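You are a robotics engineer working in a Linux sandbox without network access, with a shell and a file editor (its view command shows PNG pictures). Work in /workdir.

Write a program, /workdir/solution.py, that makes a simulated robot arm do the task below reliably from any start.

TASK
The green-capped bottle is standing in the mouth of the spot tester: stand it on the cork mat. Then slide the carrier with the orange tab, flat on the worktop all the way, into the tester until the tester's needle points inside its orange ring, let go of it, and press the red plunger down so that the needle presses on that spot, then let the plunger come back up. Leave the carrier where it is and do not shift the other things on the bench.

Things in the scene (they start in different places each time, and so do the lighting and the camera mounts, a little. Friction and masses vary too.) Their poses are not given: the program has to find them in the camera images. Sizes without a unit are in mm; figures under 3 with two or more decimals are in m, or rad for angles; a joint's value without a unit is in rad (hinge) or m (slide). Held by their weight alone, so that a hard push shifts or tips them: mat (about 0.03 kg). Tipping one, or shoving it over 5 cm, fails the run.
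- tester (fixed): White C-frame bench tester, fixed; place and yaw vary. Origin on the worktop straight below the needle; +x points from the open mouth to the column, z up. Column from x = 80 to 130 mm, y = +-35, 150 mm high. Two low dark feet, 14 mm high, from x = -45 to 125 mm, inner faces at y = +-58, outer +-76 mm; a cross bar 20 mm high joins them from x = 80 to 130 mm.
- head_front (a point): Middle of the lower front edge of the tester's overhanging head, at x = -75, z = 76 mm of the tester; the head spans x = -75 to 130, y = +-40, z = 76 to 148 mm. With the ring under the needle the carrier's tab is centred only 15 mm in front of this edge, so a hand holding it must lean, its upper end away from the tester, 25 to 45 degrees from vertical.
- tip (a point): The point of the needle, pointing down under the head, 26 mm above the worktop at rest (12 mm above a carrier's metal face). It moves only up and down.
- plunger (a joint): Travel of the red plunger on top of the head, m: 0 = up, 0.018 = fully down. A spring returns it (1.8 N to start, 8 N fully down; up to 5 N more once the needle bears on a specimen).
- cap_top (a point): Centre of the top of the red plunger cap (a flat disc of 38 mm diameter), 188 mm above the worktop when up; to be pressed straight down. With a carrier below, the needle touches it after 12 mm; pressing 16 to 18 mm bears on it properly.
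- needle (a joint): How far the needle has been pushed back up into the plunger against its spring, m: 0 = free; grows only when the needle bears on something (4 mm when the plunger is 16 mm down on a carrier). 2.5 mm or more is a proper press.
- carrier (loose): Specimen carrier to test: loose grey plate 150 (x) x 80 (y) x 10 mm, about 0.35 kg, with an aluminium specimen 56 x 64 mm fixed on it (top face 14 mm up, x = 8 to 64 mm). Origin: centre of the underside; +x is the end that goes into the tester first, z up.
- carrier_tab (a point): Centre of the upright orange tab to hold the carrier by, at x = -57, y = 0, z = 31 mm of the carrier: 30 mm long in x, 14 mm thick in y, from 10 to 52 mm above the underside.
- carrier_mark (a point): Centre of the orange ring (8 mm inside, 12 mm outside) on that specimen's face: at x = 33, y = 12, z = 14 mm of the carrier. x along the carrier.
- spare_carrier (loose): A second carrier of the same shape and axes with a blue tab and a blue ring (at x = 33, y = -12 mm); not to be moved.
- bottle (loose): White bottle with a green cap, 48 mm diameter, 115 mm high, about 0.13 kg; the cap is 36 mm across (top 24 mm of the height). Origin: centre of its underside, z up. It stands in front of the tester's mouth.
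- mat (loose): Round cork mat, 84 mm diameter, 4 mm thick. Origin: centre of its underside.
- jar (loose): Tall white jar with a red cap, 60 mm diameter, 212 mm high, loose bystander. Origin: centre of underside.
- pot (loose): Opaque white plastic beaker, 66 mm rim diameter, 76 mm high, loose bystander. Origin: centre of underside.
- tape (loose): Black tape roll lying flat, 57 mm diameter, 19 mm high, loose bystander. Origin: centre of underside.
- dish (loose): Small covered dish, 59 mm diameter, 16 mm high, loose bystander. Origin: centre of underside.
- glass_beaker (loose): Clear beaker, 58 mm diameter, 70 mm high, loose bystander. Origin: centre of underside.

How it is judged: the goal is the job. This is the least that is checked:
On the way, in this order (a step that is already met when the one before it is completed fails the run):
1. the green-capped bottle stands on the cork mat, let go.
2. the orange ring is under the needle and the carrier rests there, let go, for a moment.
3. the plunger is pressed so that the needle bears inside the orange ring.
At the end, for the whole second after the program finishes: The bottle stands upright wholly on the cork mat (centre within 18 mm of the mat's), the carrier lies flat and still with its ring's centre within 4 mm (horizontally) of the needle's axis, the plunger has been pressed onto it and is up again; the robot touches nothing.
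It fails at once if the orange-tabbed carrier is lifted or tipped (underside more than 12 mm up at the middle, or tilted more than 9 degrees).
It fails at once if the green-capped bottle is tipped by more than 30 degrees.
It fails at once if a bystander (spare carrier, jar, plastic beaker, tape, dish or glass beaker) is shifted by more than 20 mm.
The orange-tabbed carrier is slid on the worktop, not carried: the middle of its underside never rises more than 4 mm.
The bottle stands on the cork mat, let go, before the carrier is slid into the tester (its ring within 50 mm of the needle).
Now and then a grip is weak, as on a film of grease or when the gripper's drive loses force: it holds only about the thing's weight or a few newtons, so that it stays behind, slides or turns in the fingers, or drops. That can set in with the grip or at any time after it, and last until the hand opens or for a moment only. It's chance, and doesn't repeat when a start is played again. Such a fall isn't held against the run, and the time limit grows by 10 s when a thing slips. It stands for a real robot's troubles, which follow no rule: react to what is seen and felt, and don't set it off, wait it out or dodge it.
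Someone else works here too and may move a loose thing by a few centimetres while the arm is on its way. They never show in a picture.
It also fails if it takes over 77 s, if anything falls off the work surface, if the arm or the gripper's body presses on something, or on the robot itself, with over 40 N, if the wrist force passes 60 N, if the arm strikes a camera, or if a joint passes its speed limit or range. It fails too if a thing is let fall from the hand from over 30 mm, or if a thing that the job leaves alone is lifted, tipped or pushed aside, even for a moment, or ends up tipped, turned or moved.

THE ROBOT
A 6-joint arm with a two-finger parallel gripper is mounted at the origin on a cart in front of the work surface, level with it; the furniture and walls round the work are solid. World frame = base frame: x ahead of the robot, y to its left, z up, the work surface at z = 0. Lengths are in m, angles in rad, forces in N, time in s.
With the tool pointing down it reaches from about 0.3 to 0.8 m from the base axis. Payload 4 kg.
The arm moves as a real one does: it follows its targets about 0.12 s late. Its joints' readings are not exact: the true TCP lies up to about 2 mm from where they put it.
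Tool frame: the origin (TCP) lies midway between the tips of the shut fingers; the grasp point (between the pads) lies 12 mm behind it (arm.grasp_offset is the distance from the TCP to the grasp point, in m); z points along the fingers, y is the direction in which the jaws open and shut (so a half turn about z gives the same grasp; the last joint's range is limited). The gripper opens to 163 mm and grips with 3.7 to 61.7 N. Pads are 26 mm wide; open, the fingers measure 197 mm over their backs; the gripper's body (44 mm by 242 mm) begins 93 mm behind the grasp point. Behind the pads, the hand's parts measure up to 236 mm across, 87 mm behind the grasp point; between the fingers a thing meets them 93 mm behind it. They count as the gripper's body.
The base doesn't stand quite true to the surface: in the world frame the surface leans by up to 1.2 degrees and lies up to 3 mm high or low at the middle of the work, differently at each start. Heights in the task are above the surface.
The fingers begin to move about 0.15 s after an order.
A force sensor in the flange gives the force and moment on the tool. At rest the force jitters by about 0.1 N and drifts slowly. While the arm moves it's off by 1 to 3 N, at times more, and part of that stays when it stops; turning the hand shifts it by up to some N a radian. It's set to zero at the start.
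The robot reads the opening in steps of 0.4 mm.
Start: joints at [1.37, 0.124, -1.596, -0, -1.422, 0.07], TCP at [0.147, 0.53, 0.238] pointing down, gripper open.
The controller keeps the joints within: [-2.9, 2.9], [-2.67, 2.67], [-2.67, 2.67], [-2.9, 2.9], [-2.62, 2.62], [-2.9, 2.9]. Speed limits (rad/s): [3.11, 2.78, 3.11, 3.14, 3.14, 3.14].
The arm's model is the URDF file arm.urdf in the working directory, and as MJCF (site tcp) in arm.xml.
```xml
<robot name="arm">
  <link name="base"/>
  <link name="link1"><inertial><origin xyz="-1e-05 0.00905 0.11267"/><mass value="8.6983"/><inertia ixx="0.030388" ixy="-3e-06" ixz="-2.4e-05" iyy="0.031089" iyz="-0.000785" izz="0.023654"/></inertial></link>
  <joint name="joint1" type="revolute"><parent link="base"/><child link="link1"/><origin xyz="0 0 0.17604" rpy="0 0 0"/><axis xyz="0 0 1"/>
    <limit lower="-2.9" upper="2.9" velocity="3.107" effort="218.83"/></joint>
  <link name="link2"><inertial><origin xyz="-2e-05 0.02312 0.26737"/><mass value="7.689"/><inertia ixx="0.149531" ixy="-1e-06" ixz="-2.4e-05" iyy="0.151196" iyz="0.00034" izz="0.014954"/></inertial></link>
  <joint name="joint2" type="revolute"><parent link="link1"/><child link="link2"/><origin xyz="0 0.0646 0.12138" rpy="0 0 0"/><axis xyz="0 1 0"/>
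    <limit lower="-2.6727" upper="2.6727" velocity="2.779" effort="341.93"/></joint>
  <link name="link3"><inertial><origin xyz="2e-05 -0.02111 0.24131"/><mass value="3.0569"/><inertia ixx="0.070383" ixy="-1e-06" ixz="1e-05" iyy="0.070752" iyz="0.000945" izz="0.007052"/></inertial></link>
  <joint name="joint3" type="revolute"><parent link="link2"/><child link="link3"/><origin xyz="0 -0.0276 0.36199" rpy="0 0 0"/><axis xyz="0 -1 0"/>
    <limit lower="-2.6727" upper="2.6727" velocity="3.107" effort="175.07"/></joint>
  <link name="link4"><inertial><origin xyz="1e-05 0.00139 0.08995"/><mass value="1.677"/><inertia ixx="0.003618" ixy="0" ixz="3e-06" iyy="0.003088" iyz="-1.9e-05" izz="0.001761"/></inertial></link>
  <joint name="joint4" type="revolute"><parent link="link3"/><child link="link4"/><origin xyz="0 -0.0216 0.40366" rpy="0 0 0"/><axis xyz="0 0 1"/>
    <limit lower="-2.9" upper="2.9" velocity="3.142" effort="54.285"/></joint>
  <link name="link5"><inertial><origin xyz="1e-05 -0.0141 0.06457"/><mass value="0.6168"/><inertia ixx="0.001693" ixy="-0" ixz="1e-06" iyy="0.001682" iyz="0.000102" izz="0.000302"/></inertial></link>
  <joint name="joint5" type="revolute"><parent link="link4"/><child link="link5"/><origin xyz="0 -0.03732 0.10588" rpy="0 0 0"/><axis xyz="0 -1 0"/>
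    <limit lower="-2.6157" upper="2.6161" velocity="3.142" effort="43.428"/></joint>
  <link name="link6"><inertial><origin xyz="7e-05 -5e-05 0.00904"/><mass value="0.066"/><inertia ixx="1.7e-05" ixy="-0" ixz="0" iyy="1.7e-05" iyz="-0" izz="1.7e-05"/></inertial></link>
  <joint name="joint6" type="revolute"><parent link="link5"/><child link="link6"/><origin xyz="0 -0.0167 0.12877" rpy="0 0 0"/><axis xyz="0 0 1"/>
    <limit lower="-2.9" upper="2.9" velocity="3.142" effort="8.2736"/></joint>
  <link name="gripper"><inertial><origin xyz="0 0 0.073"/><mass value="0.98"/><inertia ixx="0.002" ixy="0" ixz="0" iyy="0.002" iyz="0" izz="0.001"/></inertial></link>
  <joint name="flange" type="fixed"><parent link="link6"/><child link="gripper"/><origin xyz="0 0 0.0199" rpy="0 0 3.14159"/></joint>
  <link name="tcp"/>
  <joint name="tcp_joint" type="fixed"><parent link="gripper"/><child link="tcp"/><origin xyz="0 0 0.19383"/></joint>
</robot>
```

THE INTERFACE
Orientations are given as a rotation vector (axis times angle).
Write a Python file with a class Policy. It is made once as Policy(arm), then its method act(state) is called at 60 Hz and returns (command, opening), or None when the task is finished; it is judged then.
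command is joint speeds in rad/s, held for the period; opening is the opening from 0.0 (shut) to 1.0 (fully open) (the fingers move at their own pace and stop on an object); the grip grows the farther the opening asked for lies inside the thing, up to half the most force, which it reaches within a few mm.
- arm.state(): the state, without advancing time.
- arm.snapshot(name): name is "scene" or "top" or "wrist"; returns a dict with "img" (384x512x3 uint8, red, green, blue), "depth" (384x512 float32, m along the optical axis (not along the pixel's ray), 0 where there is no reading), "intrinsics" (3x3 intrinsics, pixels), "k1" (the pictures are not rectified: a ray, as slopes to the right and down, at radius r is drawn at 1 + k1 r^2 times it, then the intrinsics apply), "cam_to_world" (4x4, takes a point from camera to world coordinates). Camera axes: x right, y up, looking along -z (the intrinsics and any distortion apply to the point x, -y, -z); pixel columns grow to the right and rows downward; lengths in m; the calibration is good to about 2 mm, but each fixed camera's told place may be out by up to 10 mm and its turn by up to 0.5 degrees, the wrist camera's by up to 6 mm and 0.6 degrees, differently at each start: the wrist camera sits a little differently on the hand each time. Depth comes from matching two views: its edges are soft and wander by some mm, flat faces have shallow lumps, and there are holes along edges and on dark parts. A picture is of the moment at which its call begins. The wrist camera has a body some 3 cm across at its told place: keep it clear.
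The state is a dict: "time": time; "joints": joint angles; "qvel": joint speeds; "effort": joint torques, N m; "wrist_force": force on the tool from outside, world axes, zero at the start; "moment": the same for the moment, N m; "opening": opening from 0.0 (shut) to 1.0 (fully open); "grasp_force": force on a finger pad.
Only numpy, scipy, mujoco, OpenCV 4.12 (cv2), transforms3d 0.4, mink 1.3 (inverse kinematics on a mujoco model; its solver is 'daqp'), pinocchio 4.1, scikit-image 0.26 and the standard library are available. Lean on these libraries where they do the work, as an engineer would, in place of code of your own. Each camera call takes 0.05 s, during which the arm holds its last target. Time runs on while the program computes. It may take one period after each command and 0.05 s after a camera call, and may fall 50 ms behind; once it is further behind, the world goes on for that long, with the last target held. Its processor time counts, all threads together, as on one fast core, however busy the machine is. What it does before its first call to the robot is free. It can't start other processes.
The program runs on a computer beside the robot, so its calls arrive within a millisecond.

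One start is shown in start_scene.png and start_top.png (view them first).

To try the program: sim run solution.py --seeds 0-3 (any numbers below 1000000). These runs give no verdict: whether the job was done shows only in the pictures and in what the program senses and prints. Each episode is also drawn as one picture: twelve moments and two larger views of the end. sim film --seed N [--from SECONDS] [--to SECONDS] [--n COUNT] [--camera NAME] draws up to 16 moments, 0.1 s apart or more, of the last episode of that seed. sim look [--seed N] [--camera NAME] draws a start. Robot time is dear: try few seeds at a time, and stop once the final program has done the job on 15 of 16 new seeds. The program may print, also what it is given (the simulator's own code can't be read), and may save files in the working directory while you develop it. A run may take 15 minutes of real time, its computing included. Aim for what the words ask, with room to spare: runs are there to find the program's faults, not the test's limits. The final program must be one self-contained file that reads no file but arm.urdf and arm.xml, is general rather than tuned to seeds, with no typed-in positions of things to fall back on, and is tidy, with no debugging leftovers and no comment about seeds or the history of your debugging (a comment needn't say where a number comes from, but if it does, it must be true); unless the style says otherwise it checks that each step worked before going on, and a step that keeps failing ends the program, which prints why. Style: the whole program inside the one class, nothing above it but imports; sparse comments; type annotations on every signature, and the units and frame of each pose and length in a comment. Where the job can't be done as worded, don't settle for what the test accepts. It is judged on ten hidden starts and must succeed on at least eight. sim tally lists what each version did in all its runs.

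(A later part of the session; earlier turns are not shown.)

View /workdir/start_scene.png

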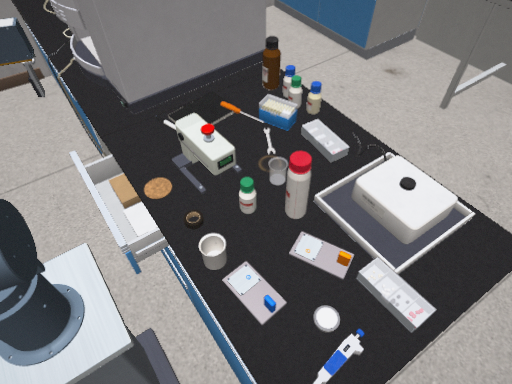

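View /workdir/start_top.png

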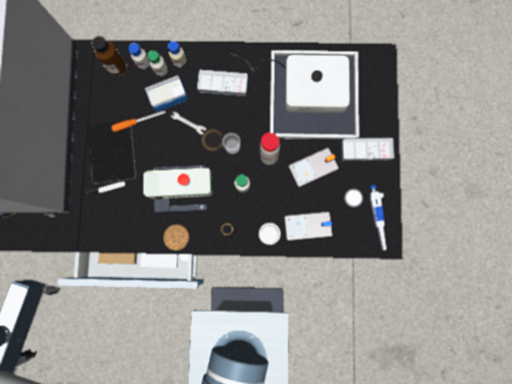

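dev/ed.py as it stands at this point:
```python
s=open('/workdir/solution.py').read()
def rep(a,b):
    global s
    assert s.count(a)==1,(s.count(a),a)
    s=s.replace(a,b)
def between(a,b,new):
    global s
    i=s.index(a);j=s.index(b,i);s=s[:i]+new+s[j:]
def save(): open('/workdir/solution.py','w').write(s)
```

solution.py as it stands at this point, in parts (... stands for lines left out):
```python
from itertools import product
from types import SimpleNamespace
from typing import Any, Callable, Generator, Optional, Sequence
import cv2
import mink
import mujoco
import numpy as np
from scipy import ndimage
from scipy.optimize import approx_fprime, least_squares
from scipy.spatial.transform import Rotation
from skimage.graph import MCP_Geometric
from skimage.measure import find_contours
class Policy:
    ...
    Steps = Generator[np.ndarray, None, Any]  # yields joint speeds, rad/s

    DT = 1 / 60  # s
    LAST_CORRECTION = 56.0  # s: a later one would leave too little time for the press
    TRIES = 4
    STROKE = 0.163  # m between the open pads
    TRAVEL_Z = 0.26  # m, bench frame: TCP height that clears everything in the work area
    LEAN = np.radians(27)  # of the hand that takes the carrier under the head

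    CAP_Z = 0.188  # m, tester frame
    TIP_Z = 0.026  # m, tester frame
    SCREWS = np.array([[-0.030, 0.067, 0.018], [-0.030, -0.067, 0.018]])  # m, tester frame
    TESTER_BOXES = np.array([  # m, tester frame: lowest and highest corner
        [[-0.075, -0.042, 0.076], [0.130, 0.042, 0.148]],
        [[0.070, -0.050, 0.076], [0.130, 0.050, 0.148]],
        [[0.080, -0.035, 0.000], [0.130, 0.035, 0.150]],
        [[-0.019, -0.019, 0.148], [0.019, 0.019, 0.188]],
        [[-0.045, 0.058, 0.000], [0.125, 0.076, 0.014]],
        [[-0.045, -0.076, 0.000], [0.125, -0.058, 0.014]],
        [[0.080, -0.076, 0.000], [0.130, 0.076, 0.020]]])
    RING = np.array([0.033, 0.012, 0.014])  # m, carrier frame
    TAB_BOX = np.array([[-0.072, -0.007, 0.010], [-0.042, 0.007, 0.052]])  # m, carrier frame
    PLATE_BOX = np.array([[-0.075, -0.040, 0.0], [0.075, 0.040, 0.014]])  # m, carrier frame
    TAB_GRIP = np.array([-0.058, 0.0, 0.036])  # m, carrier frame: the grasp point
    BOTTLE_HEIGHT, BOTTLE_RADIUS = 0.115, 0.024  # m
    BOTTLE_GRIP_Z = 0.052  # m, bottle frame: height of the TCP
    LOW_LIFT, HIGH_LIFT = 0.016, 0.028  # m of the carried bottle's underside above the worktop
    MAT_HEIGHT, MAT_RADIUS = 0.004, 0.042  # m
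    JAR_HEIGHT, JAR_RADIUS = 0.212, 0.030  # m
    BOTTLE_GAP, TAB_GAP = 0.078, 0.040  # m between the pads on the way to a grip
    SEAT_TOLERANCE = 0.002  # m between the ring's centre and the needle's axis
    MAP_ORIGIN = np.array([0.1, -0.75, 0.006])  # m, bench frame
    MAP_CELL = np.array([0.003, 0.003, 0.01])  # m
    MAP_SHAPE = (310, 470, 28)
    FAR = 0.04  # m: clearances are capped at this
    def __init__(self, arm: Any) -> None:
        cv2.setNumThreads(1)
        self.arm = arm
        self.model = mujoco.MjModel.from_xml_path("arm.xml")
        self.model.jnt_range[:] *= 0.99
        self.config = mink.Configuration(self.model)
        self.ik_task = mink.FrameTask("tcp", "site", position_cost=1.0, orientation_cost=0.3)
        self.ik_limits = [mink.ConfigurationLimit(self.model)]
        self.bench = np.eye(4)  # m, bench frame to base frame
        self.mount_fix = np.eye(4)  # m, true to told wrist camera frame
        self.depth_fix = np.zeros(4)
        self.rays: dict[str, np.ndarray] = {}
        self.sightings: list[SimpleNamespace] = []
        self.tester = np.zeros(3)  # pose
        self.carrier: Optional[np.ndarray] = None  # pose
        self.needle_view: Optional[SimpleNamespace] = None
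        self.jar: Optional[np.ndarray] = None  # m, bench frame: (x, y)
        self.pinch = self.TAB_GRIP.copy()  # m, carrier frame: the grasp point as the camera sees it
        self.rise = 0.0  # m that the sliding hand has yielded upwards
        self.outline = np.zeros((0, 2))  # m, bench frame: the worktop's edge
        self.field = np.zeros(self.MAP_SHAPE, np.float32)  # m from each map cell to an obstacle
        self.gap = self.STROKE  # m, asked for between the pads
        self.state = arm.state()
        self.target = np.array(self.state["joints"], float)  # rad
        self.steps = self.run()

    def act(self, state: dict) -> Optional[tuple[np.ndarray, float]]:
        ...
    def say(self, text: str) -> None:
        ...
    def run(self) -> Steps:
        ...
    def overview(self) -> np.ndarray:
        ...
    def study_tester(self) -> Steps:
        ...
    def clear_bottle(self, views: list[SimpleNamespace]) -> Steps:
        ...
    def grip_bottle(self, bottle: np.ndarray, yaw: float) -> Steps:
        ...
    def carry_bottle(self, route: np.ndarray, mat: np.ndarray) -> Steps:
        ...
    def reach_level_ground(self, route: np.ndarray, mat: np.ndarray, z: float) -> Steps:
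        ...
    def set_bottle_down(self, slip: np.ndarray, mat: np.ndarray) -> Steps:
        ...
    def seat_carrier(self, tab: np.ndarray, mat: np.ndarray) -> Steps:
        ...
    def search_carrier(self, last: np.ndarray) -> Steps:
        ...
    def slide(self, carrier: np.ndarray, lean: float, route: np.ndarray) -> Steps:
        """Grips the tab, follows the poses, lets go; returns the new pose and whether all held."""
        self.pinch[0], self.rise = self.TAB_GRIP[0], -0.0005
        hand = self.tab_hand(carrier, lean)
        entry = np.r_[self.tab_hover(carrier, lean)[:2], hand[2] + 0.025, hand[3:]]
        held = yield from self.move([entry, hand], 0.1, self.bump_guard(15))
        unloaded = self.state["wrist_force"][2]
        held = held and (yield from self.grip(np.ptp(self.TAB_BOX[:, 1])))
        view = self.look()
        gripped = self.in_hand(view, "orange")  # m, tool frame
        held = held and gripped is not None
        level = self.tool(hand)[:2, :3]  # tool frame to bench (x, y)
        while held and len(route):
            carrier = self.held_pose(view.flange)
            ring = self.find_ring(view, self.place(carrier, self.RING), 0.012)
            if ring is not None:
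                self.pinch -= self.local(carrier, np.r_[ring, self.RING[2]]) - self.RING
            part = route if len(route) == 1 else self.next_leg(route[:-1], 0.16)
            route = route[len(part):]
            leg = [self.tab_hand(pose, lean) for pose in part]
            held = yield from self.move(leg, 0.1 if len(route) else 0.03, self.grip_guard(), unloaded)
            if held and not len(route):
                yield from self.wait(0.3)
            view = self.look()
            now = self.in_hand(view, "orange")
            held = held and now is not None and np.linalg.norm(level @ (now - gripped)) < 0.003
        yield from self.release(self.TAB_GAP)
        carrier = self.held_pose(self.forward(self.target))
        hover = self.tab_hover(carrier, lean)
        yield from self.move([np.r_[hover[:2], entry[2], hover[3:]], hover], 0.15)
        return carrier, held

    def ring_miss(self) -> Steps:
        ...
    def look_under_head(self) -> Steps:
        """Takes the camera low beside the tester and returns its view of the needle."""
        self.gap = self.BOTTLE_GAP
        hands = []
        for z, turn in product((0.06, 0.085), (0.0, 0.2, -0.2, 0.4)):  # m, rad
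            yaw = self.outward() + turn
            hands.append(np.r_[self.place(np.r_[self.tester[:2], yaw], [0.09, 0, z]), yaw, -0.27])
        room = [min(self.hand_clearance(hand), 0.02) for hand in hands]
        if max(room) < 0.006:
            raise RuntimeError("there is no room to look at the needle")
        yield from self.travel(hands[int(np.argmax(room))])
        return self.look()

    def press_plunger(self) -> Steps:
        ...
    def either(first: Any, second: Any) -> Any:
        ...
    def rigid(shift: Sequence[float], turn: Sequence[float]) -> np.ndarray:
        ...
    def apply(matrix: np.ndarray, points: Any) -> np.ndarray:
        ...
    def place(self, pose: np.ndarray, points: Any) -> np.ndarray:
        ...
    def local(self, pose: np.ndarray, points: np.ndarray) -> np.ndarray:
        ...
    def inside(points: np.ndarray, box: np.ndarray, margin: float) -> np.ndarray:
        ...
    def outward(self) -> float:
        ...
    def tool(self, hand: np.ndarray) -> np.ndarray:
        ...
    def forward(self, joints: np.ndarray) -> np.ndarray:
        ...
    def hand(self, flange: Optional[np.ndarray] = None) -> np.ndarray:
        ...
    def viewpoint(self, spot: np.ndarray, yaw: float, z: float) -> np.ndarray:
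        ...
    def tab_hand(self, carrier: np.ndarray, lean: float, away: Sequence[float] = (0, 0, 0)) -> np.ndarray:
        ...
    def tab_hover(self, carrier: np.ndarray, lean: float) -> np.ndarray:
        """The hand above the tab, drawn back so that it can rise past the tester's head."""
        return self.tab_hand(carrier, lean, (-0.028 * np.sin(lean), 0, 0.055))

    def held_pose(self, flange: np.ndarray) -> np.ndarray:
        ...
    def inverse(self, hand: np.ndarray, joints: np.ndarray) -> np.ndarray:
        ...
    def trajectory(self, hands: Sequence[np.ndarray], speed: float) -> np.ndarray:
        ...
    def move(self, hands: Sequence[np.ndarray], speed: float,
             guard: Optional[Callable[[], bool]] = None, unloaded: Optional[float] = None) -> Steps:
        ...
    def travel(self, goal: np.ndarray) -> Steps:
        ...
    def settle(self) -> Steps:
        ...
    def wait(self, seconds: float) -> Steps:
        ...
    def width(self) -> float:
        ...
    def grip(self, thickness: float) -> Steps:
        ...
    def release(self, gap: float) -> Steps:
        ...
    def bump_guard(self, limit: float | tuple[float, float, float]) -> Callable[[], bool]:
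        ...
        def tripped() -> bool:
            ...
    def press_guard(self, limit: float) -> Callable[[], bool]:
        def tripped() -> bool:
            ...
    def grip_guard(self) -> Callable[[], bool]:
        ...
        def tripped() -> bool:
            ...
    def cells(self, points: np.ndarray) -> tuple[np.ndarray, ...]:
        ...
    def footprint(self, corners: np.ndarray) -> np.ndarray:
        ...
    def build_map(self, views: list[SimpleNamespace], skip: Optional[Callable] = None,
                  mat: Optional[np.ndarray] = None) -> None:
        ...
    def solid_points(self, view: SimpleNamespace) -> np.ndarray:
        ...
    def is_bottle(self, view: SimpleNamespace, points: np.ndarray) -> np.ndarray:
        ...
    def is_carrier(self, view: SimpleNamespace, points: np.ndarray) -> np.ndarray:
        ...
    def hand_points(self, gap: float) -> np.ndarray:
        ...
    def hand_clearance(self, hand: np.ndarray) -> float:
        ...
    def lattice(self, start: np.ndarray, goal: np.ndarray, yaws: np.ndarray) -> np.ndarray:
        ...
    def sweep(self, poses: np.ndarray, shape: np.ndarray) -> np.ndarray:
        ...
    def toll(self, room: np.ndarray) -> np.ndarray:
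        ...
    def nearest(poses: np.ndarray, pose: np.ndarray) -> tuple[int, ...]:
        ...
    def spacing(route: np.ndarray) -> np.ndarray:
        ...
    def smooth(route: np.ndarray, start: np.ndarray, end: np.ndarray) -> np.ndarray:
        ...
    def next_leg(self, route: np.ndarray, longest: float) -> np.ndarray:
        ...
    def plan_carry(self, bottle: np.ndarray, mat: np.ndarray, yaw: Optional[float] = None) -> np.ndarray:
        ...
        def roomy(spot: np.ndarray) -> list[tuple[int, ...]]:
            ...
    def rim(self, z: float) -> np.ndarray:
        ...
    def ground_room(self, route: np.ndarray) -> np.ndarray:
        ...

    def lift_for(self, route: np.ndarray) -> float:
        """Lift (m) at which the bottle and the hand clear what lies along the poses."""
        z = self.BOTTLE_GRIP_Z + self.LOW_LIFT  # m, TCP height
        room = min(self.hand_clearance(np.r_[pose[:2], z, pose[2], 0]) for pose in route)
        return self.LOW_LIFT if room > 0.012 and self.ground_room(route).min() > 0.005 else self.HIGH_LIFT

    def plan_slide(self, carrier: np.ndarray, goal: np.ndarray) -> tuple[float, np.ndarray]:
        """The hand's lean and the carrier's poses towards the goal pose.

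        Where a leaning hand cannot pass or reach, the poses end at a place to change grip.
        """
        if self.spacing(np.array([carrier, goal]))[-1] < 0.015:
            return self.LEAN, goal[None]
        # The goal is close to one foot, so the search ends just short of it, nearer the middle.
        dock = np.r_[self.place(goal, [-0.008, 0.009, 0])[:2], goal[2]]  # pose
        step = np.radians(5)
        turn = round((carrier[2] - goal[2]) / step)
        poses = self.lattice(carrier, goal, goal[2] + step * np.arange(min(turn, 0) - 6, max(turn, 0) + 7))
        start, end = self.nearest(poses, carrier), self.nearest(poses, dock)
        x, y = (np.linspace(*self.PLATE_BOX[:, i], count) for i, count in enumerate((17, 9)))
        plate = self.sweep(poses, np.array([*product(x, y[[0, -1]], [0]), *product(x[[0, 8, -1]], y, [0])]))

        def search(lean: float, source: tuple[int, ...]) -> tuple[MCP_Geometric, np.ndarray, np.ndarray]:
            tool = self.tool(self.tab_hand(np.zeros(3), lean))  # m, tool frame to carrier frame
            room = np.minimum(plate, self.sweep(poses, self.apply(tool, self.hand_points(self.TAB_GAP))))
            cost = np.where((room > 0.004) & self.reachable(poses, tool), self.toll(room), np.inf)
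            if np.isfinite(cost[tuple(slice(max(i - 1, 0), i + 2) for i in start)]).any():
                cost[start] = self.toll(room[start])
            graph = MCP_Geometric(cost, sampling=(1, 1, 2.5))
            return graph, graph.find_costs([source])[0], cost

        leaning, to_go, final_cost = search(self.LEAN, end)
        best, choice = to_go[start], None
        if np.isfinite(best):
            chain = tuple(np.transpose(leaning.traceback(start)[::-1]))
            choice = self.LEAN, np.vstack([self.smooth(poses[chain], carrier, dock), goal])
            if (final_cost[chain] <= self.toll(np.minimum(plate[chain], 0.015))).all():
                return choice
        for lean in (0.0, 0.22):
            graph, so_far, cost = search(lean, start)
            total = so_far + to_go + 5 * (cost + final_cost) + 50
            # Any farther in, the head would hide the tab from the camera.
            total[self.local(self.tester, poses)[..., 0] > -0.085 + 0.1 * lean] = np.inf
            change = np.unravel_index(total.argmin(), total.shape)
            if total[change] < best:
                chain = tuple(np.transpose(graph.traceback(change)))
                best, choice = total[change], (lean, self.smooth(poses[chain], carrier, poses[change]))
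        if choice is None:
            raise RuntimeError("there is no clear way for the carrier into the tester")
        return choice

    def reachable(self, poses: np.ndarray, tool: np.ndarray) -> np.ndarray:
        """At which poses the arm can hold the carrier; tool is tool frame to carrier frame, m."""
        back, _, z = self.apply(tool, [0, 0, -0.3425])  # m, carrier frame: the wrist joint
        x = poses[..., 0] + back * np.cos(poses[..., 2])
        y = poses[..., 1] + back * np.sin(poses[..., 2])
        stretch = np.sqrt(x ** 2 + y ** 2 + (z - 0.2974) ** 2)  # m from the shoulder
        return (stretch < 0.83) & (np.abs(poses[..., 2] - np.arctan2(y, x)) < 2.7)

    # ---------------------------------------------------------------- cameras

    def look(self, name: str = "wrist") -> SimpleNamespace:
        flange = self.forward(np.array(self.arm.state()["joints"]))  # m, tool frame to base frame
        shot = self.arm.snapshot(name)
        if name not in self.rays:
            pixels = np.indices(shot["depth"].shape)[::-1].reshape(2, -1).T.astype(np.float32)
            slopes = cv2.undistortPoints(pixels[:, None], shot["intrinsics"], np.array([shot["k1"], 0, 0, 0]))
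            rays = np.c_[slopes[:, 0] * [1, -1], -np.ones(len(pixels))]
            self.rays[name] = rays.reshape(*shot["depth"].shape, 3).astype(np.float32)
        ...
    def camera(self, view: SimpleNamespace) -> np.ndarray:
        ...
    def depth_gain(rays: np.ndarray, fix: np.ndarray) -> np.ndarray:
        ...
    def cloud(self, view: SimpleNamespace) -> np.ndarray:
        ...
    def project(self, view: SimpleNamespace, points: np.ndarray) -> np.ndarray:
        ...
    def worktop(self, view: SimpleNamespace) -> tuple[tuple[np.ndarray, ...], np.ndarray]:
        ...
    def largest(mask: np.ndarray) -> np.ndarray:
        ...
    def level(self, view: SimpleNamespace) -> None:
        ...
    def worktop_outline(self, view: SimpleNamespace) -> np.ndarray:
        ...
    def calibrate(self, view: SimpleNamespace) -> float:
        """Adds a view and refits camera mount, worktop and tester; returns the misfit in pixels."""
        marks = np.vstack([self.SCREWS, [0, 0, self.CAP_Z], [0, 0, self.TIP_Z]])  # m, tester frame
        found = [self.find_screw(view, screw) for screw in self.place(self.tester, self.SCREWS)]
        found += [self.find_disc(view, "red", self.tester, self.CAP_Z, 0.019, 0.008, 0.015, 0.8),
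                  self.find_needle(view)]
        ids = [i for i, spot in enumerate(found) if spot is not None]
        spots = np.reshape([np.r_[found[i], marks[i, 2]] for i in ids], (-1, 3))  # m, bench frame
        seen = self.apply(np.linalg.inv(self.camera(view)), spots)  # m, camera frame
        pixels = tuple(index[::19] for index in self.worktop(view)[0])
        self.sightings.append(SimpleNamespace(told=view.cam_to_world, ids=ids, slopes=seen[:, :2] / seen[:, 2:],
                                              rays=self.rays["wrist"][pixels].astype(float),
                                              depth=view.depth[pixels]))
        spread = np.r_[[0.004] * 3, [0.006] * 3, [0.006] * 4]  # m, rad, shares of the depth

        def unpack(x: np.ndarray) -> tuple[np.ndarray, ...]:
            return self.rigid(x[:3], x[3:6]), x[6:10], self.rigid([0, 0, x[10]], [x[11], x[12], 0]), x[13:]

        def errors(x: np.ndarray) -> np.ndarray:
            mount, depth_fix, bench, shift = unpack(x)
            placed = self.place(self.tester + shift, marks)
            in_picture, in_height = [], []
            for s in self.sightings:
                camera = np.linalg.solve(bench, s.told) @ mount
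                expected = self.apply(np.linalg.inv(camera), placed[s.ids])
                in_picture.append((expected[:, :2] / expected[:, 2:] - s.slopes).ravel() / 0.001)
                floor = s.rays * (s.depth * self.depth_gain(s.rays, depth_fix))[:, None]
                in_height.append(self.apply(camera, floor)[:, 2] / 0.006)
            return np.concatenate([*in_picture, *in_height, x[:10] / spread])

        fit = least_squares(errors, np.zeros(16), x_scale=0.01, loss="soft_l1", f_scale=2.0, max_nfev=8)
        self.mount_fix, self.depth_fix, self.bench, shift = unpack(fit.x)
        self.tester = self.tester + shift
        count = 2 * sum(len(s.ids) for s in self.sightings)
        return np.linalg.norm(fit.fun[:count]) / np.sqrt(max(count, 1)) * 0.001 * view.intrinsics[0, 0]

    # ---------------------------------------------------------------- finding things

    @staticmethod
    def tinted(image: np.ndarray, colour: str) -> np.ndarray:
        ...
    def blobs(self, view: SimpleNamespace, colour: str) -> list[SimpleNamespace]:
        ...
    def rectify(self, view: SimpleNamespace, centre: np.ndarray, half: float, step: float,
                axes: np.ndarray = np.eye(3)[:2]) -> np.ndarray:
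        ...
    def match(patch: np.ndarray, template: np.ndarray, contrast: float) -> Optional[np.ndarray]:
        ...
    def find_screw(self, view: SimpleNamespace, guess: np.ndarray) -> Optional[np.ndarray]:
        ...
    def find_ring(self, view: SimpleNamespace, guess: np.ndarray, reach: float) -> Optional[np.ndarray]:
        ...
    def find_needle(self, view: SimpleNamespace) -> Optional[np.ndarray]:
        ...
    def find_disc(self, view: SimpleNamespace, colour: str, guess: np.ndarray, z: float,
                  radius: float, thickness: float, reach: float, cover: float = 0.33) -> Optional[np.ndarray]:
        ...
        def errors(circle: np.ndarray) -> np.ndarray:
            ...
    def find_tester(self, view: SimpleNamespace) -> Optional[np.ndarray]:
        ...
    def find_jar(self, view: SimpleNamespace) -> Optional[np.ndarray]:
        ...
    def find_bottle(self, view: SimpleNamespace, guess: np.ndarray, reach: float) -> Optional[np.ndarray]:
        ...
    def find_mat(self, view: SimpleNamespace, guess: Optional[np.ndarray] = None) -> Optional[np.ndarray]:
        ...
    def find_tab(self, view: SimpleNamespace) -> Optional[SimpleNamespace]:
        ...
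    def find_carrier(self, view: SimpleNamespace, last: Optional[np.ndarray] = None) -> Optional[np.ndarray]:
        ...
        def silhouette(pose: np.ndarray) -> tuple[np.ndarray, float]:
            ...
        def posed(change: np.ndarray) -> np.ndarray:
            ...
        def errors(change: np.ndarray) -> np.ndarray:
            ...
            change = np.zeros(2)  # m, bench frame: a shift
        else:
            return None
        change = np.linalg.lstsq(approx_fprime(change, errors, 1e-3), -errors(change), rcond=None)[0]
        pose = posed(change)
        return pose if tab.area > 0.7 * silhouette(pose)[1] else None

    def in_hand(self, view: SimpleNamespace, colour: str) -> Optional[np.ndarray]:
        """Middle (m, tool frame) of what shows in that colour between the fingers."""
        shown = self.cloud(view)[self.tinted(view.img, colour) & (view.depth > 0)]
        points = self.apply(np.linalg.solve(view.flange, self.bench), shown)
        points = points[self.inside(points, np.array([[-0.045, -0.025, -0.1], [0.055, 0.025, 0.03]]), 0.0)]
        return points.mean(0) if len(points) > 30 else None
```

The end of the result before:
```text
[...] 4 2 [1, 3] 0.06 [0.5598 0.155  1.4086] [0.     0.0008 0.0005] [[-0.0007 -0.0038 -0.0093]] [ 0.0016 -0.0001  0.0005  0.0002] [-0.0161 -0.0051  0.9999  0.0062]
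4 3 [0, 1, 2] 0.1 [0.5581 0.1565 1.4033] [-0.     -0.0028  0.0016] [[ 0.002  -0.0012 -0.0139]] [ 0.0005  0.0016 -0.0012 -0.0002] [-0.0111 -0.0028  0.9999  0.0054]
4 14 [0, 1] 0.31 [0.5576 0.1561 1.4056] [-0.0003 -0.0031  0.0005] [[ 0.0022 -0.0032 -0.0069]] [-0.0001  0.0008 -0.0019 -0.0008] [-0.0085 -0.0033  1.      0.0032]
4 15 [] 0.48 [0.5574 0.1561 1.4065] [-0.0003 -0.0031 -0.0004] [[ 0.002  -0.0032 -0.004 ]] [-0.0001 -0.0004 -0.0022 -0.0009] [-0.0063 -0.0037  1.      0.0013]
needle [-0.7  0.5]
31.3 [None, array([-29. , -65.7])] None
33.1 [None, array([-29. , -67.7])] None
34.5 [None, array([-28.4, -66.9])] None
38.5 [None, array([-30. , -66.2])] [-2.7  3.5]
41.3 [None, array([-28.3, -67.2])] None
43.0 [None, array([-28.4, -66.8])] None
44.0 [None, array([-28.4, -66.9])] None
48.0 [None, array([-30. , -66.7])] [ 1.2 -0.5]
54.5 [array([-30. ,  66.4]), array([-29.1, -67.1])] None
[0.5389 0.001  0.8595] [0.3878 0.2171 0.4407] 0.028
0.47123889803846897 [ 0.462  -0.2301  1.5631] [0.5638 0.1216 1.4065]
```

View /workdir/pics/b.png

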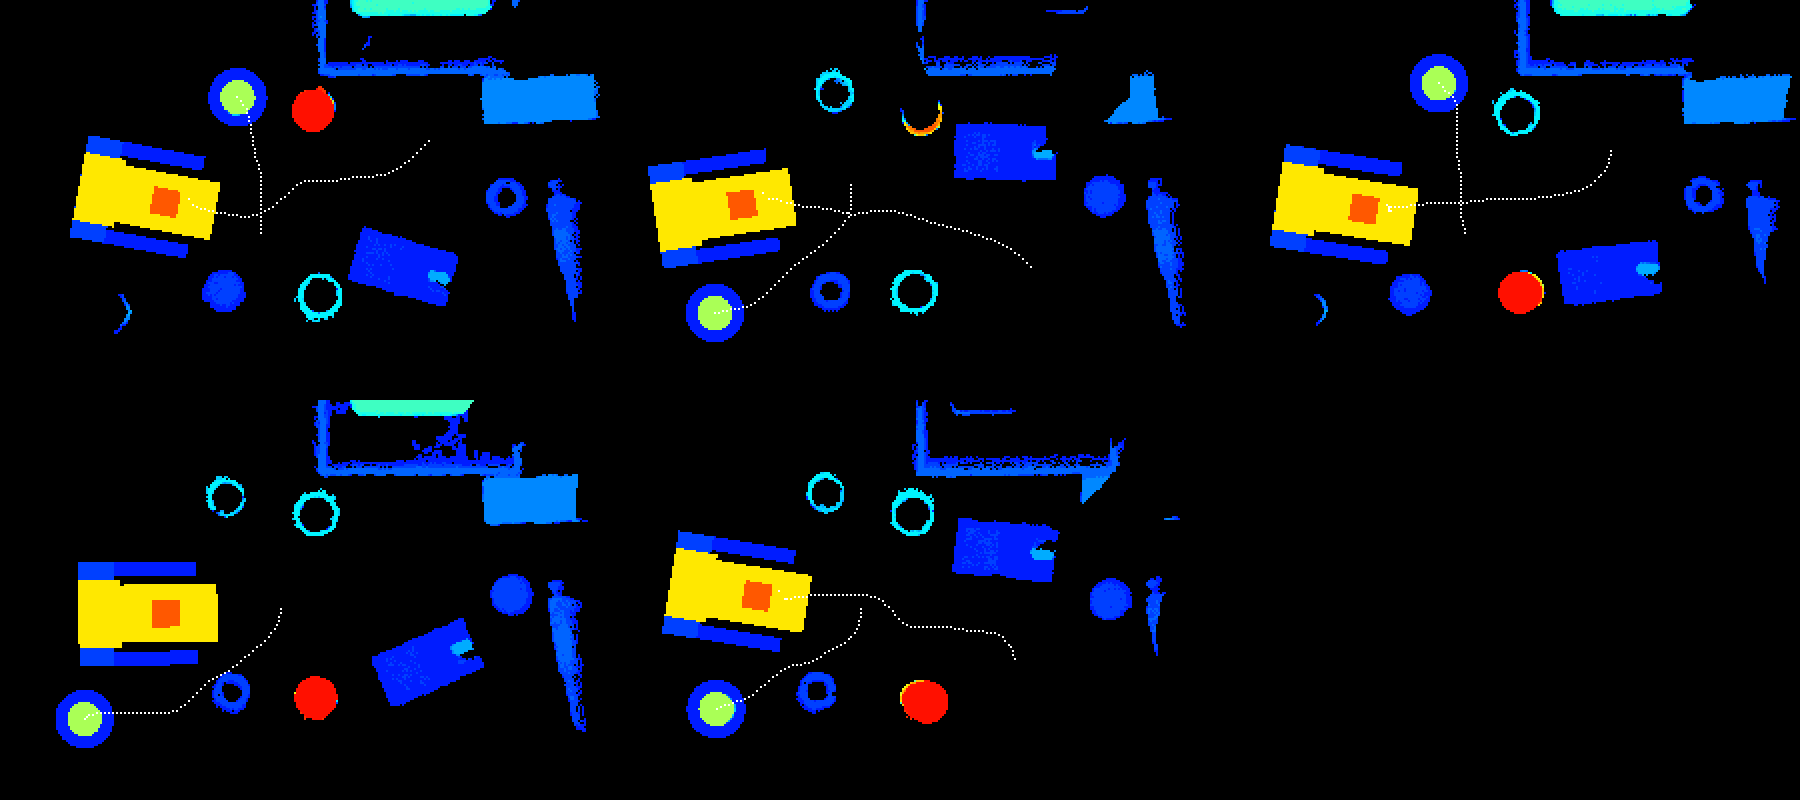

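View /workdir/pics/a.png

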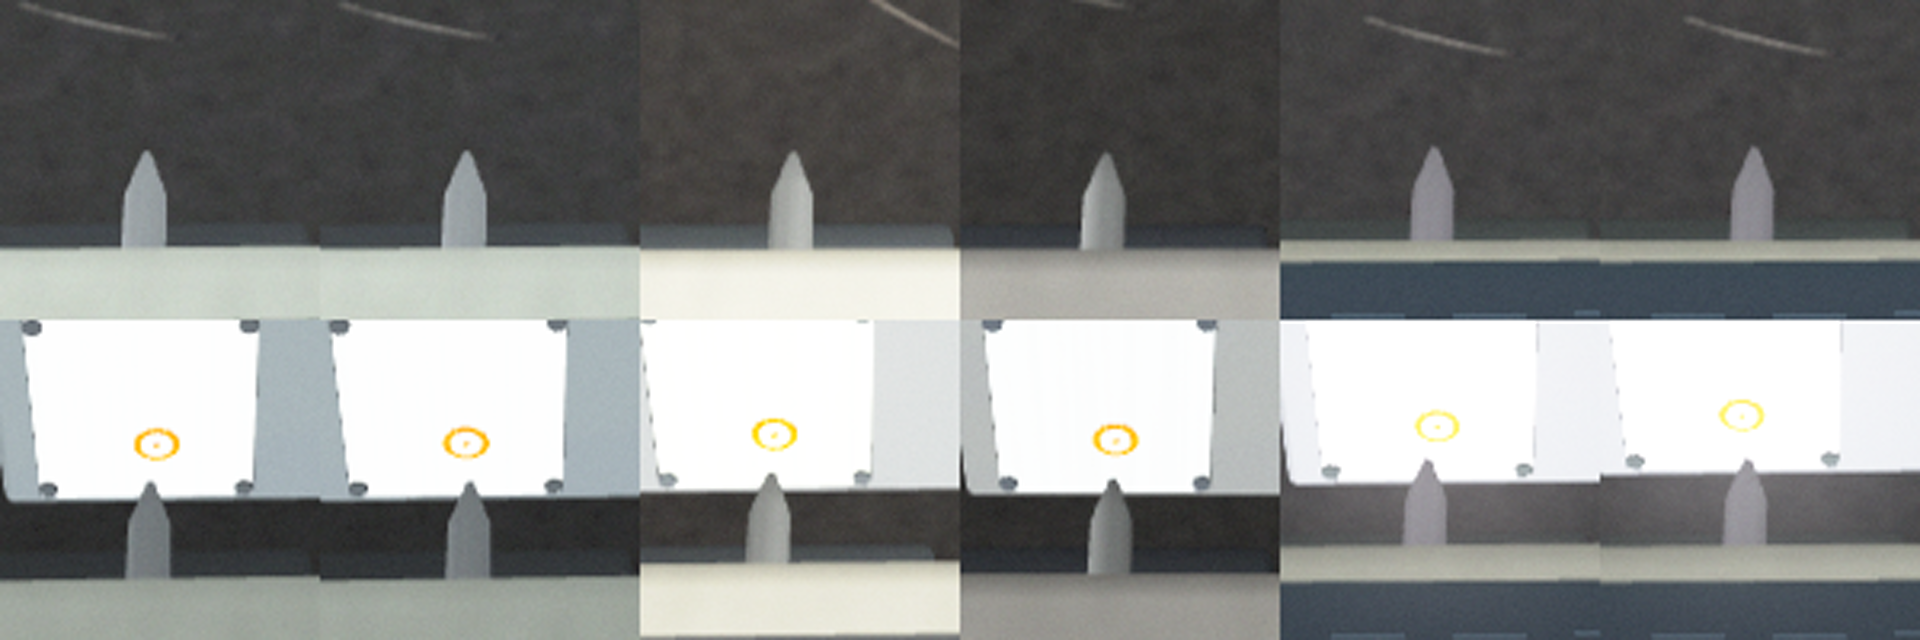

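```bash
cd /workdir; cat > dev/e3.py <<'E'
from ed import *
rep("""        fit = least_squares(errors, np.zeros(16), x_scale=0.01, loss="soft_l1", f_scale=2.0, max_nfev=8)
        self.mount_fix, self.depth_fix, self.bench, shift = unpack(fit.x)
        self.tester = self.tester + shift
""","""        fit = least_squares(errors, np.r_[self.calibration, self.tester], loss="soft_l1", f_scale=2.0,
                            ftol=1e-4, max_nfev=30)
        self.calibration = fit.x[:13]
        self.mount_fix, self.depth_fix, self.bench, self.tester = unpack(fit.x)
""")
rep("""            mount, depth_fix, bench, shift = unpack(x)
            placed = self.place(self.tester + shift, marks)""","""            mount, depth_fix, bench, tester = unpack(x)
            placed = self.place(tester, marks)""")
rep("        self.depth_fix = np.zeros(4)\n","        self.depth_fix = np.zeros(4)\n        self.calibration = np.zeros(13)  # the three above, as fitted\n")
rep("product((0.06, 0.085),","product((0.072, 0.09),")
rep("[0.09, 0, z]), yaw, -0.27])","[0.085, 0, z]), yaw, -0.36])")
between("    def plan_slide","    def reachable",'''    def plan_slide(self, carrier: np.ndarray, goal: np.ndarray) -> tuple[float, np.ndarray]:
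        """The hand's lean and the carrier's poses towards the goal pose.

        Where a leaning hand cannot pass or reach, the poses end at a place to change grip.
        """
        # The goal is close to one foot, so the search ends beside it, nearer the middle.
        dock = np.r_[self.place(goal, [0, 0.007, 0])[:2], goal[2]]  # pose
        body = self.hand_points(self.TAB_GAP)  # m, tool frame
        body = body[body[:, 2] < -0.11]
        for lean in self.LEANS:
            hands = self.tab_hand(dock, lean), self.tab_hand(goal, lean, (-0.007, 0, 0.01))
            room = min(self.field[self.cells(self.apply(self.tool(hand), body))].min() for hand in hands)
            if room < (0.004 if lean == self.LEANS[-1] else 0.01):
                continue
            if self.spacing(np.array([carrier, goal]))[-1] < 0.015:
                return lean, goal[None]
            choice = self.search_slide(carrier, dock, lean)
            if choice is not None:
                return (lean, np.vstack([choice[1], goal])) if choice[0] == lean else choice
        raise RuntimeError("there is no clear way for the carrier into the tester")

    def search_slide(self, carrier: np.ndarray, dock: np.ndarray,
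                     last_lean: float) -> Optional[tuple[float, np.ndarray]]:
        """Lean and poses for the first grip of the best way from pose carrier to pose dock."""
        step = np.radians(5)
        turn = round((carrier[2] - dock[2]) / step)
        poses = self.lattice(carrier, dock, dock[2] + step * np.arange(min(turn, 0) - 6, max(turn, 0) + 7))
        start, end = self.nearest(poses, carrier), self.nearest(poses, dock)
        x, y = (np.linspace(*self.PLATE_BOX[:, i], count) for i, count in enumerate((17, 9)))
        plate = self.sweep(poses, np.array([*product(x, y[[0, -1]], [0]), *product(x[[0, 8, -1]], y, [0])]))
        close = tuple(slice(i - 1, i + 2) for i in start)
        plate[close] = np.maximum(plate[close], 0.0045)  # it may start almost touching a neighbour

        def search(lean: float, source: tuple[int, ...]) -> tuple[MCP_Geometric, np.ndarray, np.ndarray]:
            tool = self.tool(self.tab_hand(np.zeros(3), lean))  # m, tool frame to carrier frame
            room = np.minimum(plate, self.sweep(poses, self.apply(tool, self.hand_points(self.TAB_GAP))))
            cost = np.where((room > 0.004) & self.reachable(poses, tool), self.toll(room), np.inf)
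            graph = MCP_Geometric(cost, sampling=(1, 1, 2.5))
            return graph, graph.find_costs([source])[0], cost

        leaning, to_go, last_cost = search(last_lean, end)
        best, choice = to_go[start], None
        if np.isfinite(best):
            chain = tuple(np.transpose(leaning.traceback(start)[::-1]))
            choice = last_lean, self.smooth(poses[chain], carrier, dock)
            if (last_cost[chain] <= self.toll(np.minimum(plate[chain], 0.014))).all():
                return choice
        outside = self.local(dock, poses)[..., 0] < -0.03
        for lean in (0.0, 0.2):
            graph, so_far, cost = search(lean, start)
            total = np.where(outside, so_far + to_go + 8 * (cost + last_cost) + 60, np.inf)
            change = np.unravel_index(total.argmin(), total.shape)
            if total[change] < best:
                chain = tuple(np.transpose(graph.traceback(change)))
                best, choice = total[change], (lean, self.smooth(poses[chain], carrier, poses[change]))
        return choice

''')
rep("    LEAN = np.radians(27)  # of the hand that takes the carrier under the head\n",
"    # Leans of the hand that takes the carrier under the head, best first. The last is only\n    # for when something tall stands where the hand's upper end would otherwise be.\n    LEANS = np.radians([28, 25.5, 18])\n")
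rep("""        entry = np.r_[self.tab_hover(carrier, lean)[:2], hand[2] + 0.025, hand[3:]]
        held = yield from self.move([entry, hand], 0.1, self.bump_guard(15))
""","""        held = yield from self.move([hand], 0.09, self.bump_guard(15))
""")
rep("""        hover = self.tab_hover(carrier, lean)
        yield from self.move([np.r_[hover[:2], entry[2], hover[3:]], hover], 0.15)
""","""        yield from self.move([self.tab_hover(carrier, lean)], 0.15)
""")
rep("(-0.028 * np.sin(lean), 0, 0.055)","(-min(0.05 * lean, 0.016), 0, 0.055)")
rep("""            now = self.in_hand(view, "orange")
            held = held and now is not None and np.linalg.norm(level @ (now - gripped)) < 0.003
""","""            if held and self.tab_shows(view, part[-1]):
                now = self.in_hand(view, "orange")
                held = now is not None and np.linalg.norm(level @ (now - gripped)) < 0.003
""")
rep("    def in_hand(",'''    def tab_shows(self, view: SimpleNamespace, carrier: np.ndarray) -> bool:
        """Whether the camera sees the whole tab of a carrier at that pose past the tester's head."""
        eye, tab = self.local(self.tester, np.array([self.camera(view)[:3, 3], self.place(carrier, self.TAB_BOX[1])]))
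        front, top = self.TESTER_BOXES[0, 0, 0], self.TESTER_BOXES[0, 1, 2]  # m, tester frame
        return np.interp(top, [tab[2], eye[2]], [tab[0], eye[0]]) < front

    def in_hand(''')
save()
E
python dev/e3.py; OMP_NUM_THREADS=1 python dev/t.py
```

```text
0 1 [0, 1, 2] 0.04 [0.5452 0.1464 1.3922] [-0.  0.  0.] [[0. 0. 0.]] [ 0.0019  0.0001  0.0007 -0.0006] [-0.001   0.0194  0.9998  0.0022]
0 2 [1, 3] 0.1 [0.5494 0.1412 1.3833] [-0.      0.0025 -0.0019] [[ 0.0049 -0.0081 -0.0111]] [ 0.0016 -0.0007  0.0012 -0.0013] [ 0.0023  0.0095  1.     -0.0003]
0 3 [0, 1, 2] 0.12 [0.5491 0.1445 1.3795] [-0.0023  0.0028 -0.003 ] [[ 0.002  -0.0064 -0.0137]] [ 0.0007  0.0003  0.0001 -0.0011] [ 0.0007  0.0121  0.9999 -0.0003]
0 11 [1] 0.12 [0.5491 0.1444 1.3796] [-0.0023  0.0028 -0.003 ] [[ 0.0019 -0.0065 -0.0137]] [ 0.0008  0.0001 -0.0001 -0.0006] [ 0.0006  0.0118  0.9999 -0.0002]
0 12 [] 0.12 [0.5491 0.1444 1.3799] [-0.0024  0.0028 -0.0029] [[ 0.002  -0.0067 -0.0134]] [ 0.0008  0.0001 -0.0001 -0.0005] [ 0.0007  0.0115  0.9999 -0.0002]
needle [-0.1  0.1]
26.2 [array([-29.7,  66.5]), None] None
32.1 [None, array([-30. , -66.1])] [-1.5  2. ]
34.8 [None, array([-29.4, -66.7])] None
36.5 [None, array([-29.9, -67.5])] None
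41.0 [None, array([-30. , -66.1])] [1.2 1.5]
47.8 [array([-29.8,  66.9]), array([-29.8, -66.6])] None
[0.5007 0.0008 1.7044] [0.7056 0.0341 1.7044] 0.016
0.4886921905584123 [ 0.6409 -0.2523  1.1257] [0.5546 0.1097 1.3799]
1 1 [0, 1, 2] 0.04 [0.5416 0.1834 1.7267] [0. 0. 0.] [[0. 0. 0.]] [-0.0028 -0.0005 -0.0007  0.    ] [-0.0189  0.      0.9998  0.007 ]
1 2 [3] 0.04 [0.5467 0.1815 1.7181] [-0.      0.0029  0.0003] [[ 0.0033 -0.0044 -0.0086]] [-0.0041 -0.0007 -0.0007  0.    ] [-0.0146 -0.0039  0.9999  0.0061]
1 3 [0, 1, 2] 0.11 [0.5453 0.1786 1.7144] [ 0.0037  0.0014 -0.0006] [[ 0.0026 -0.002  -0.0123]] [-0.006   0.0011 -0.0009  0.0007] [-0.0147 -0.0005  0.9999  0.0058]
1 14 [0] 0.1 [0.5453 0.1786 1.7145] [ 0.0038  0.0016 -0.0007] [[ 0.0022 -0.002  -0.0122]] [-0.0058  0.0008 -0.0007  0.0003] [-0.0151 -0.0008  0.9999  0.0059]
1 15 [] 0.1 [0.5453 0.1786 1.7146] [ 0.0038  0.0016 -0.0007] [[ 0.0021 -0.0019 -0.0121]] [-0.0058  0.0008 -0.0005  0.0002] [-0.0152 -0.001   0.9999  0.006 ]
needle [-0.1 -0. ]
35.0 [array([-29.5,  66.9]), None] None
38.0 [None, array([-29.7, -66.5])] None
42.0 [None, array([-30. , -66.7])] [-0.2  0.9]
49.2 [array([-29.9,  66.9]), array([-29.9, -66.7])] None
[0.5726 0.0151 1.4984] [0.3839 0.2208 0.6607] 0.016
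0.4886921905584123 [ 0.4499 -0.253   1.6085] [0.5619 0.1476 1.7146]
2 1 [0, 1, 2] 0.03 [0.5338 0.1447 1.4107] [ 0. -0.  0.] [[0. 0. 0.]] [0.0016 0.0005 0.0001 0.0001] [ 0.0027  0.0113  0.9999 -0.0037]
2 2 [1, 3] 0.06 [0.5379 0.1452 1.4089] [0.0001 0.0025 0.0007] [[ 0.0025  0.0026 -0.0016]] [ 0.0013  0.0002  0.     -0.0002] [ 0.0062  0.0135  0.9999 -0.0051]
2 3 [0, 1, 2] 0.07 [0.5379 0.146  1.4064] [-0.0002  0.0035  0.    ] [[ 0.0001  0.0037 -0.0033]] [ 0.0017  0.001  -0.0006 -0.0003] [ 0.0046  0.0153  0.9999 -0.0052]
2 13 [1] 0.07 [0.5379 0.146  1.4065] [-0.0002  0.0034  0.0001] [[ 0.0001  0.0036 -0.0032]] [ 0.0019  0.001  -0.0008 -0.    ] [ 0.0047  0.0151  0.9999 -0.0052]
2 14 [] 0.08 [0.5379 0.146  1.4071] [-0.0003  0.0034  0.0002] [[ 0.0001  0.0034 -0.0028]] [ 0.002   0.0007 -0.0008  0.0001] [ 0.0047  0.0145  0.9999 -0.0051]
needle [-0.  -0.1]
34.1 [None, array([-29.6, -66.7])] None
35.8 [None, array([-31.2, -68.7])] None
38.1 [None, array([-29.8, -66.8])] None
42.2 [None, array([-30.1, -66.3])] [-0.4  0.9]
49.5 [array([-30. ,  66.9]), array([-30.1, -66.8])] None
[ 0.5011 -0.0063  1.4878] [0.7256 0.033  1.4878] 0.016
0.0 [ 0.626  -0.2236  1.258 ] [0.524  0.0704 1.3198]
3 1 [0, 1, 2] 0.02 [0.5317 0.1448 1.5934] [0. 0. 0.] [[0. 0. 0.]] [ 0.0012  0.0003  0.0003 -0.    ] [ 0.017   0.0111  0.9998 -0.0119]
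3 2 [3] 0.05 [0.5353 0.1417 1.5857] [-0.0002  0.0014 -0.0024] [[ 0.004  -0.006  -0.0078]] [ 0.0019 -0.0004  0.0003 -0.    ] [ 0.0216  0.0039  0.9998 -0.0165]
3 3 [0, 1, 2] 0.12 [0.5329 0.1429 1.5819] [-0.0006 -0.0004 -0.0037] [[ 0.0022 -0.0042 -0.0109]] [-0.0002  0.0008 -0.001  -0.0006] [ 0.0211  0.0067  0.9998 -0.0162]
3 20 [0, 1] 0.1 [0.5328 0.1429 1.5823] [-0.0006 -0.0004 -0.0037] [[ 0.0021 -0.0042 -0.011 ]] [-0.0001  0.0006 -0.0012 -0.0004] [ 0.021   0.0064  0.9998 -0.0162]
3 21 [] 0.11 [0.5328 0.1428 1.5824] [-0.0006 -0.0003 -0.0036] [[ 0.002  -0.0044 -0.0109]] [-0.0001  0.0006 -0.0011 -0.0003] [ 0.0211  0.0061  0.9998 -0.0161]
needle [-0.  -0.1]
[ 0.538  -0.0286  0.8841] [0.374  0.2671 0.4652] 0.028
0.3141592653589793 [ 0.6261 -0.2274  1.5883] [0.5452 0.11   1.5824]
4 1 [0, 1, 2] 0.02 [0.5594 0.1575 1.4167] [-0.  0. -0.] [[0. 0. 0.]] [0.0013 0.0009 0.     0.0004] [-0.0146 -0.0008  0.9999  0.0045]
4 2 [1, 3] 0.06 [0.5596 0.155  1.4085] [0.     0.0005 0.0006] [[-0.0004 -0.0038 -0.0093]] [ 0.0015 -0.0001  0.0004  0.0002] [-0.0157 -0.0051  0.9999  0.0062]
4 3 [0, 1, 2] 0.1 [0.5581 0.1566 1.4029] [ 0.     -0.0029  0.0016] [[ 0.0021 -0.001  -0.0138]] [ 0.0005  0.0015 -0.0011 -0.0003] [-0.011  -0.0026  0.9999  0.0053]
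4 14 [0, 1] 0.09 [0.5581 0.1566 1.4027] [-0.     -0.0031  0.002 ] [[ 0.0025 -0.001  -0.0142]] [ 0.001   0.0017 -0.0008 -0.0004] [-0.0109 -0.0026  0.9999  0.0055]
4 15 [] 0.1 [0.5581 0.1565 1.4029] [-0.     -0.0031  0.002 ] [[ 0.0024 -0.0012 -0.014 ]] [ 0.001   0.0017 -0.0009 -0.0003] [-0.0109 -0.003   0.9999  0.0055]
needle [-0.1 -0. ]
31.3 [None, array([-29.4, -66.3])] None
33.1 [None, array([-30. , -67.5])] None
34.5 [None, array([-29.3, -66.6])] None
38.5 [None, array([-29.9, -66.4])] [-2.2  2.9]
41.3 [None, array([-29.2, -66.8])] None
43.0 [None, array([-29.3, -66.5])] None
44.0 [None, array([-29.2, -66.5])] None
48.0 [None, array([-29.9, -66.9])] [ 1.7 -1.2]
54.5 [array([-29.9,  66.9]), array([-29.9, -66.8])] None
[0.5379 0.0015 0.862 ] [0.3893 0.2192 0.6526] 0.028
0.4886921905584123 [ 0.4614 -0.2297  1.5517] [0.5644 0.122  1.4029]
```

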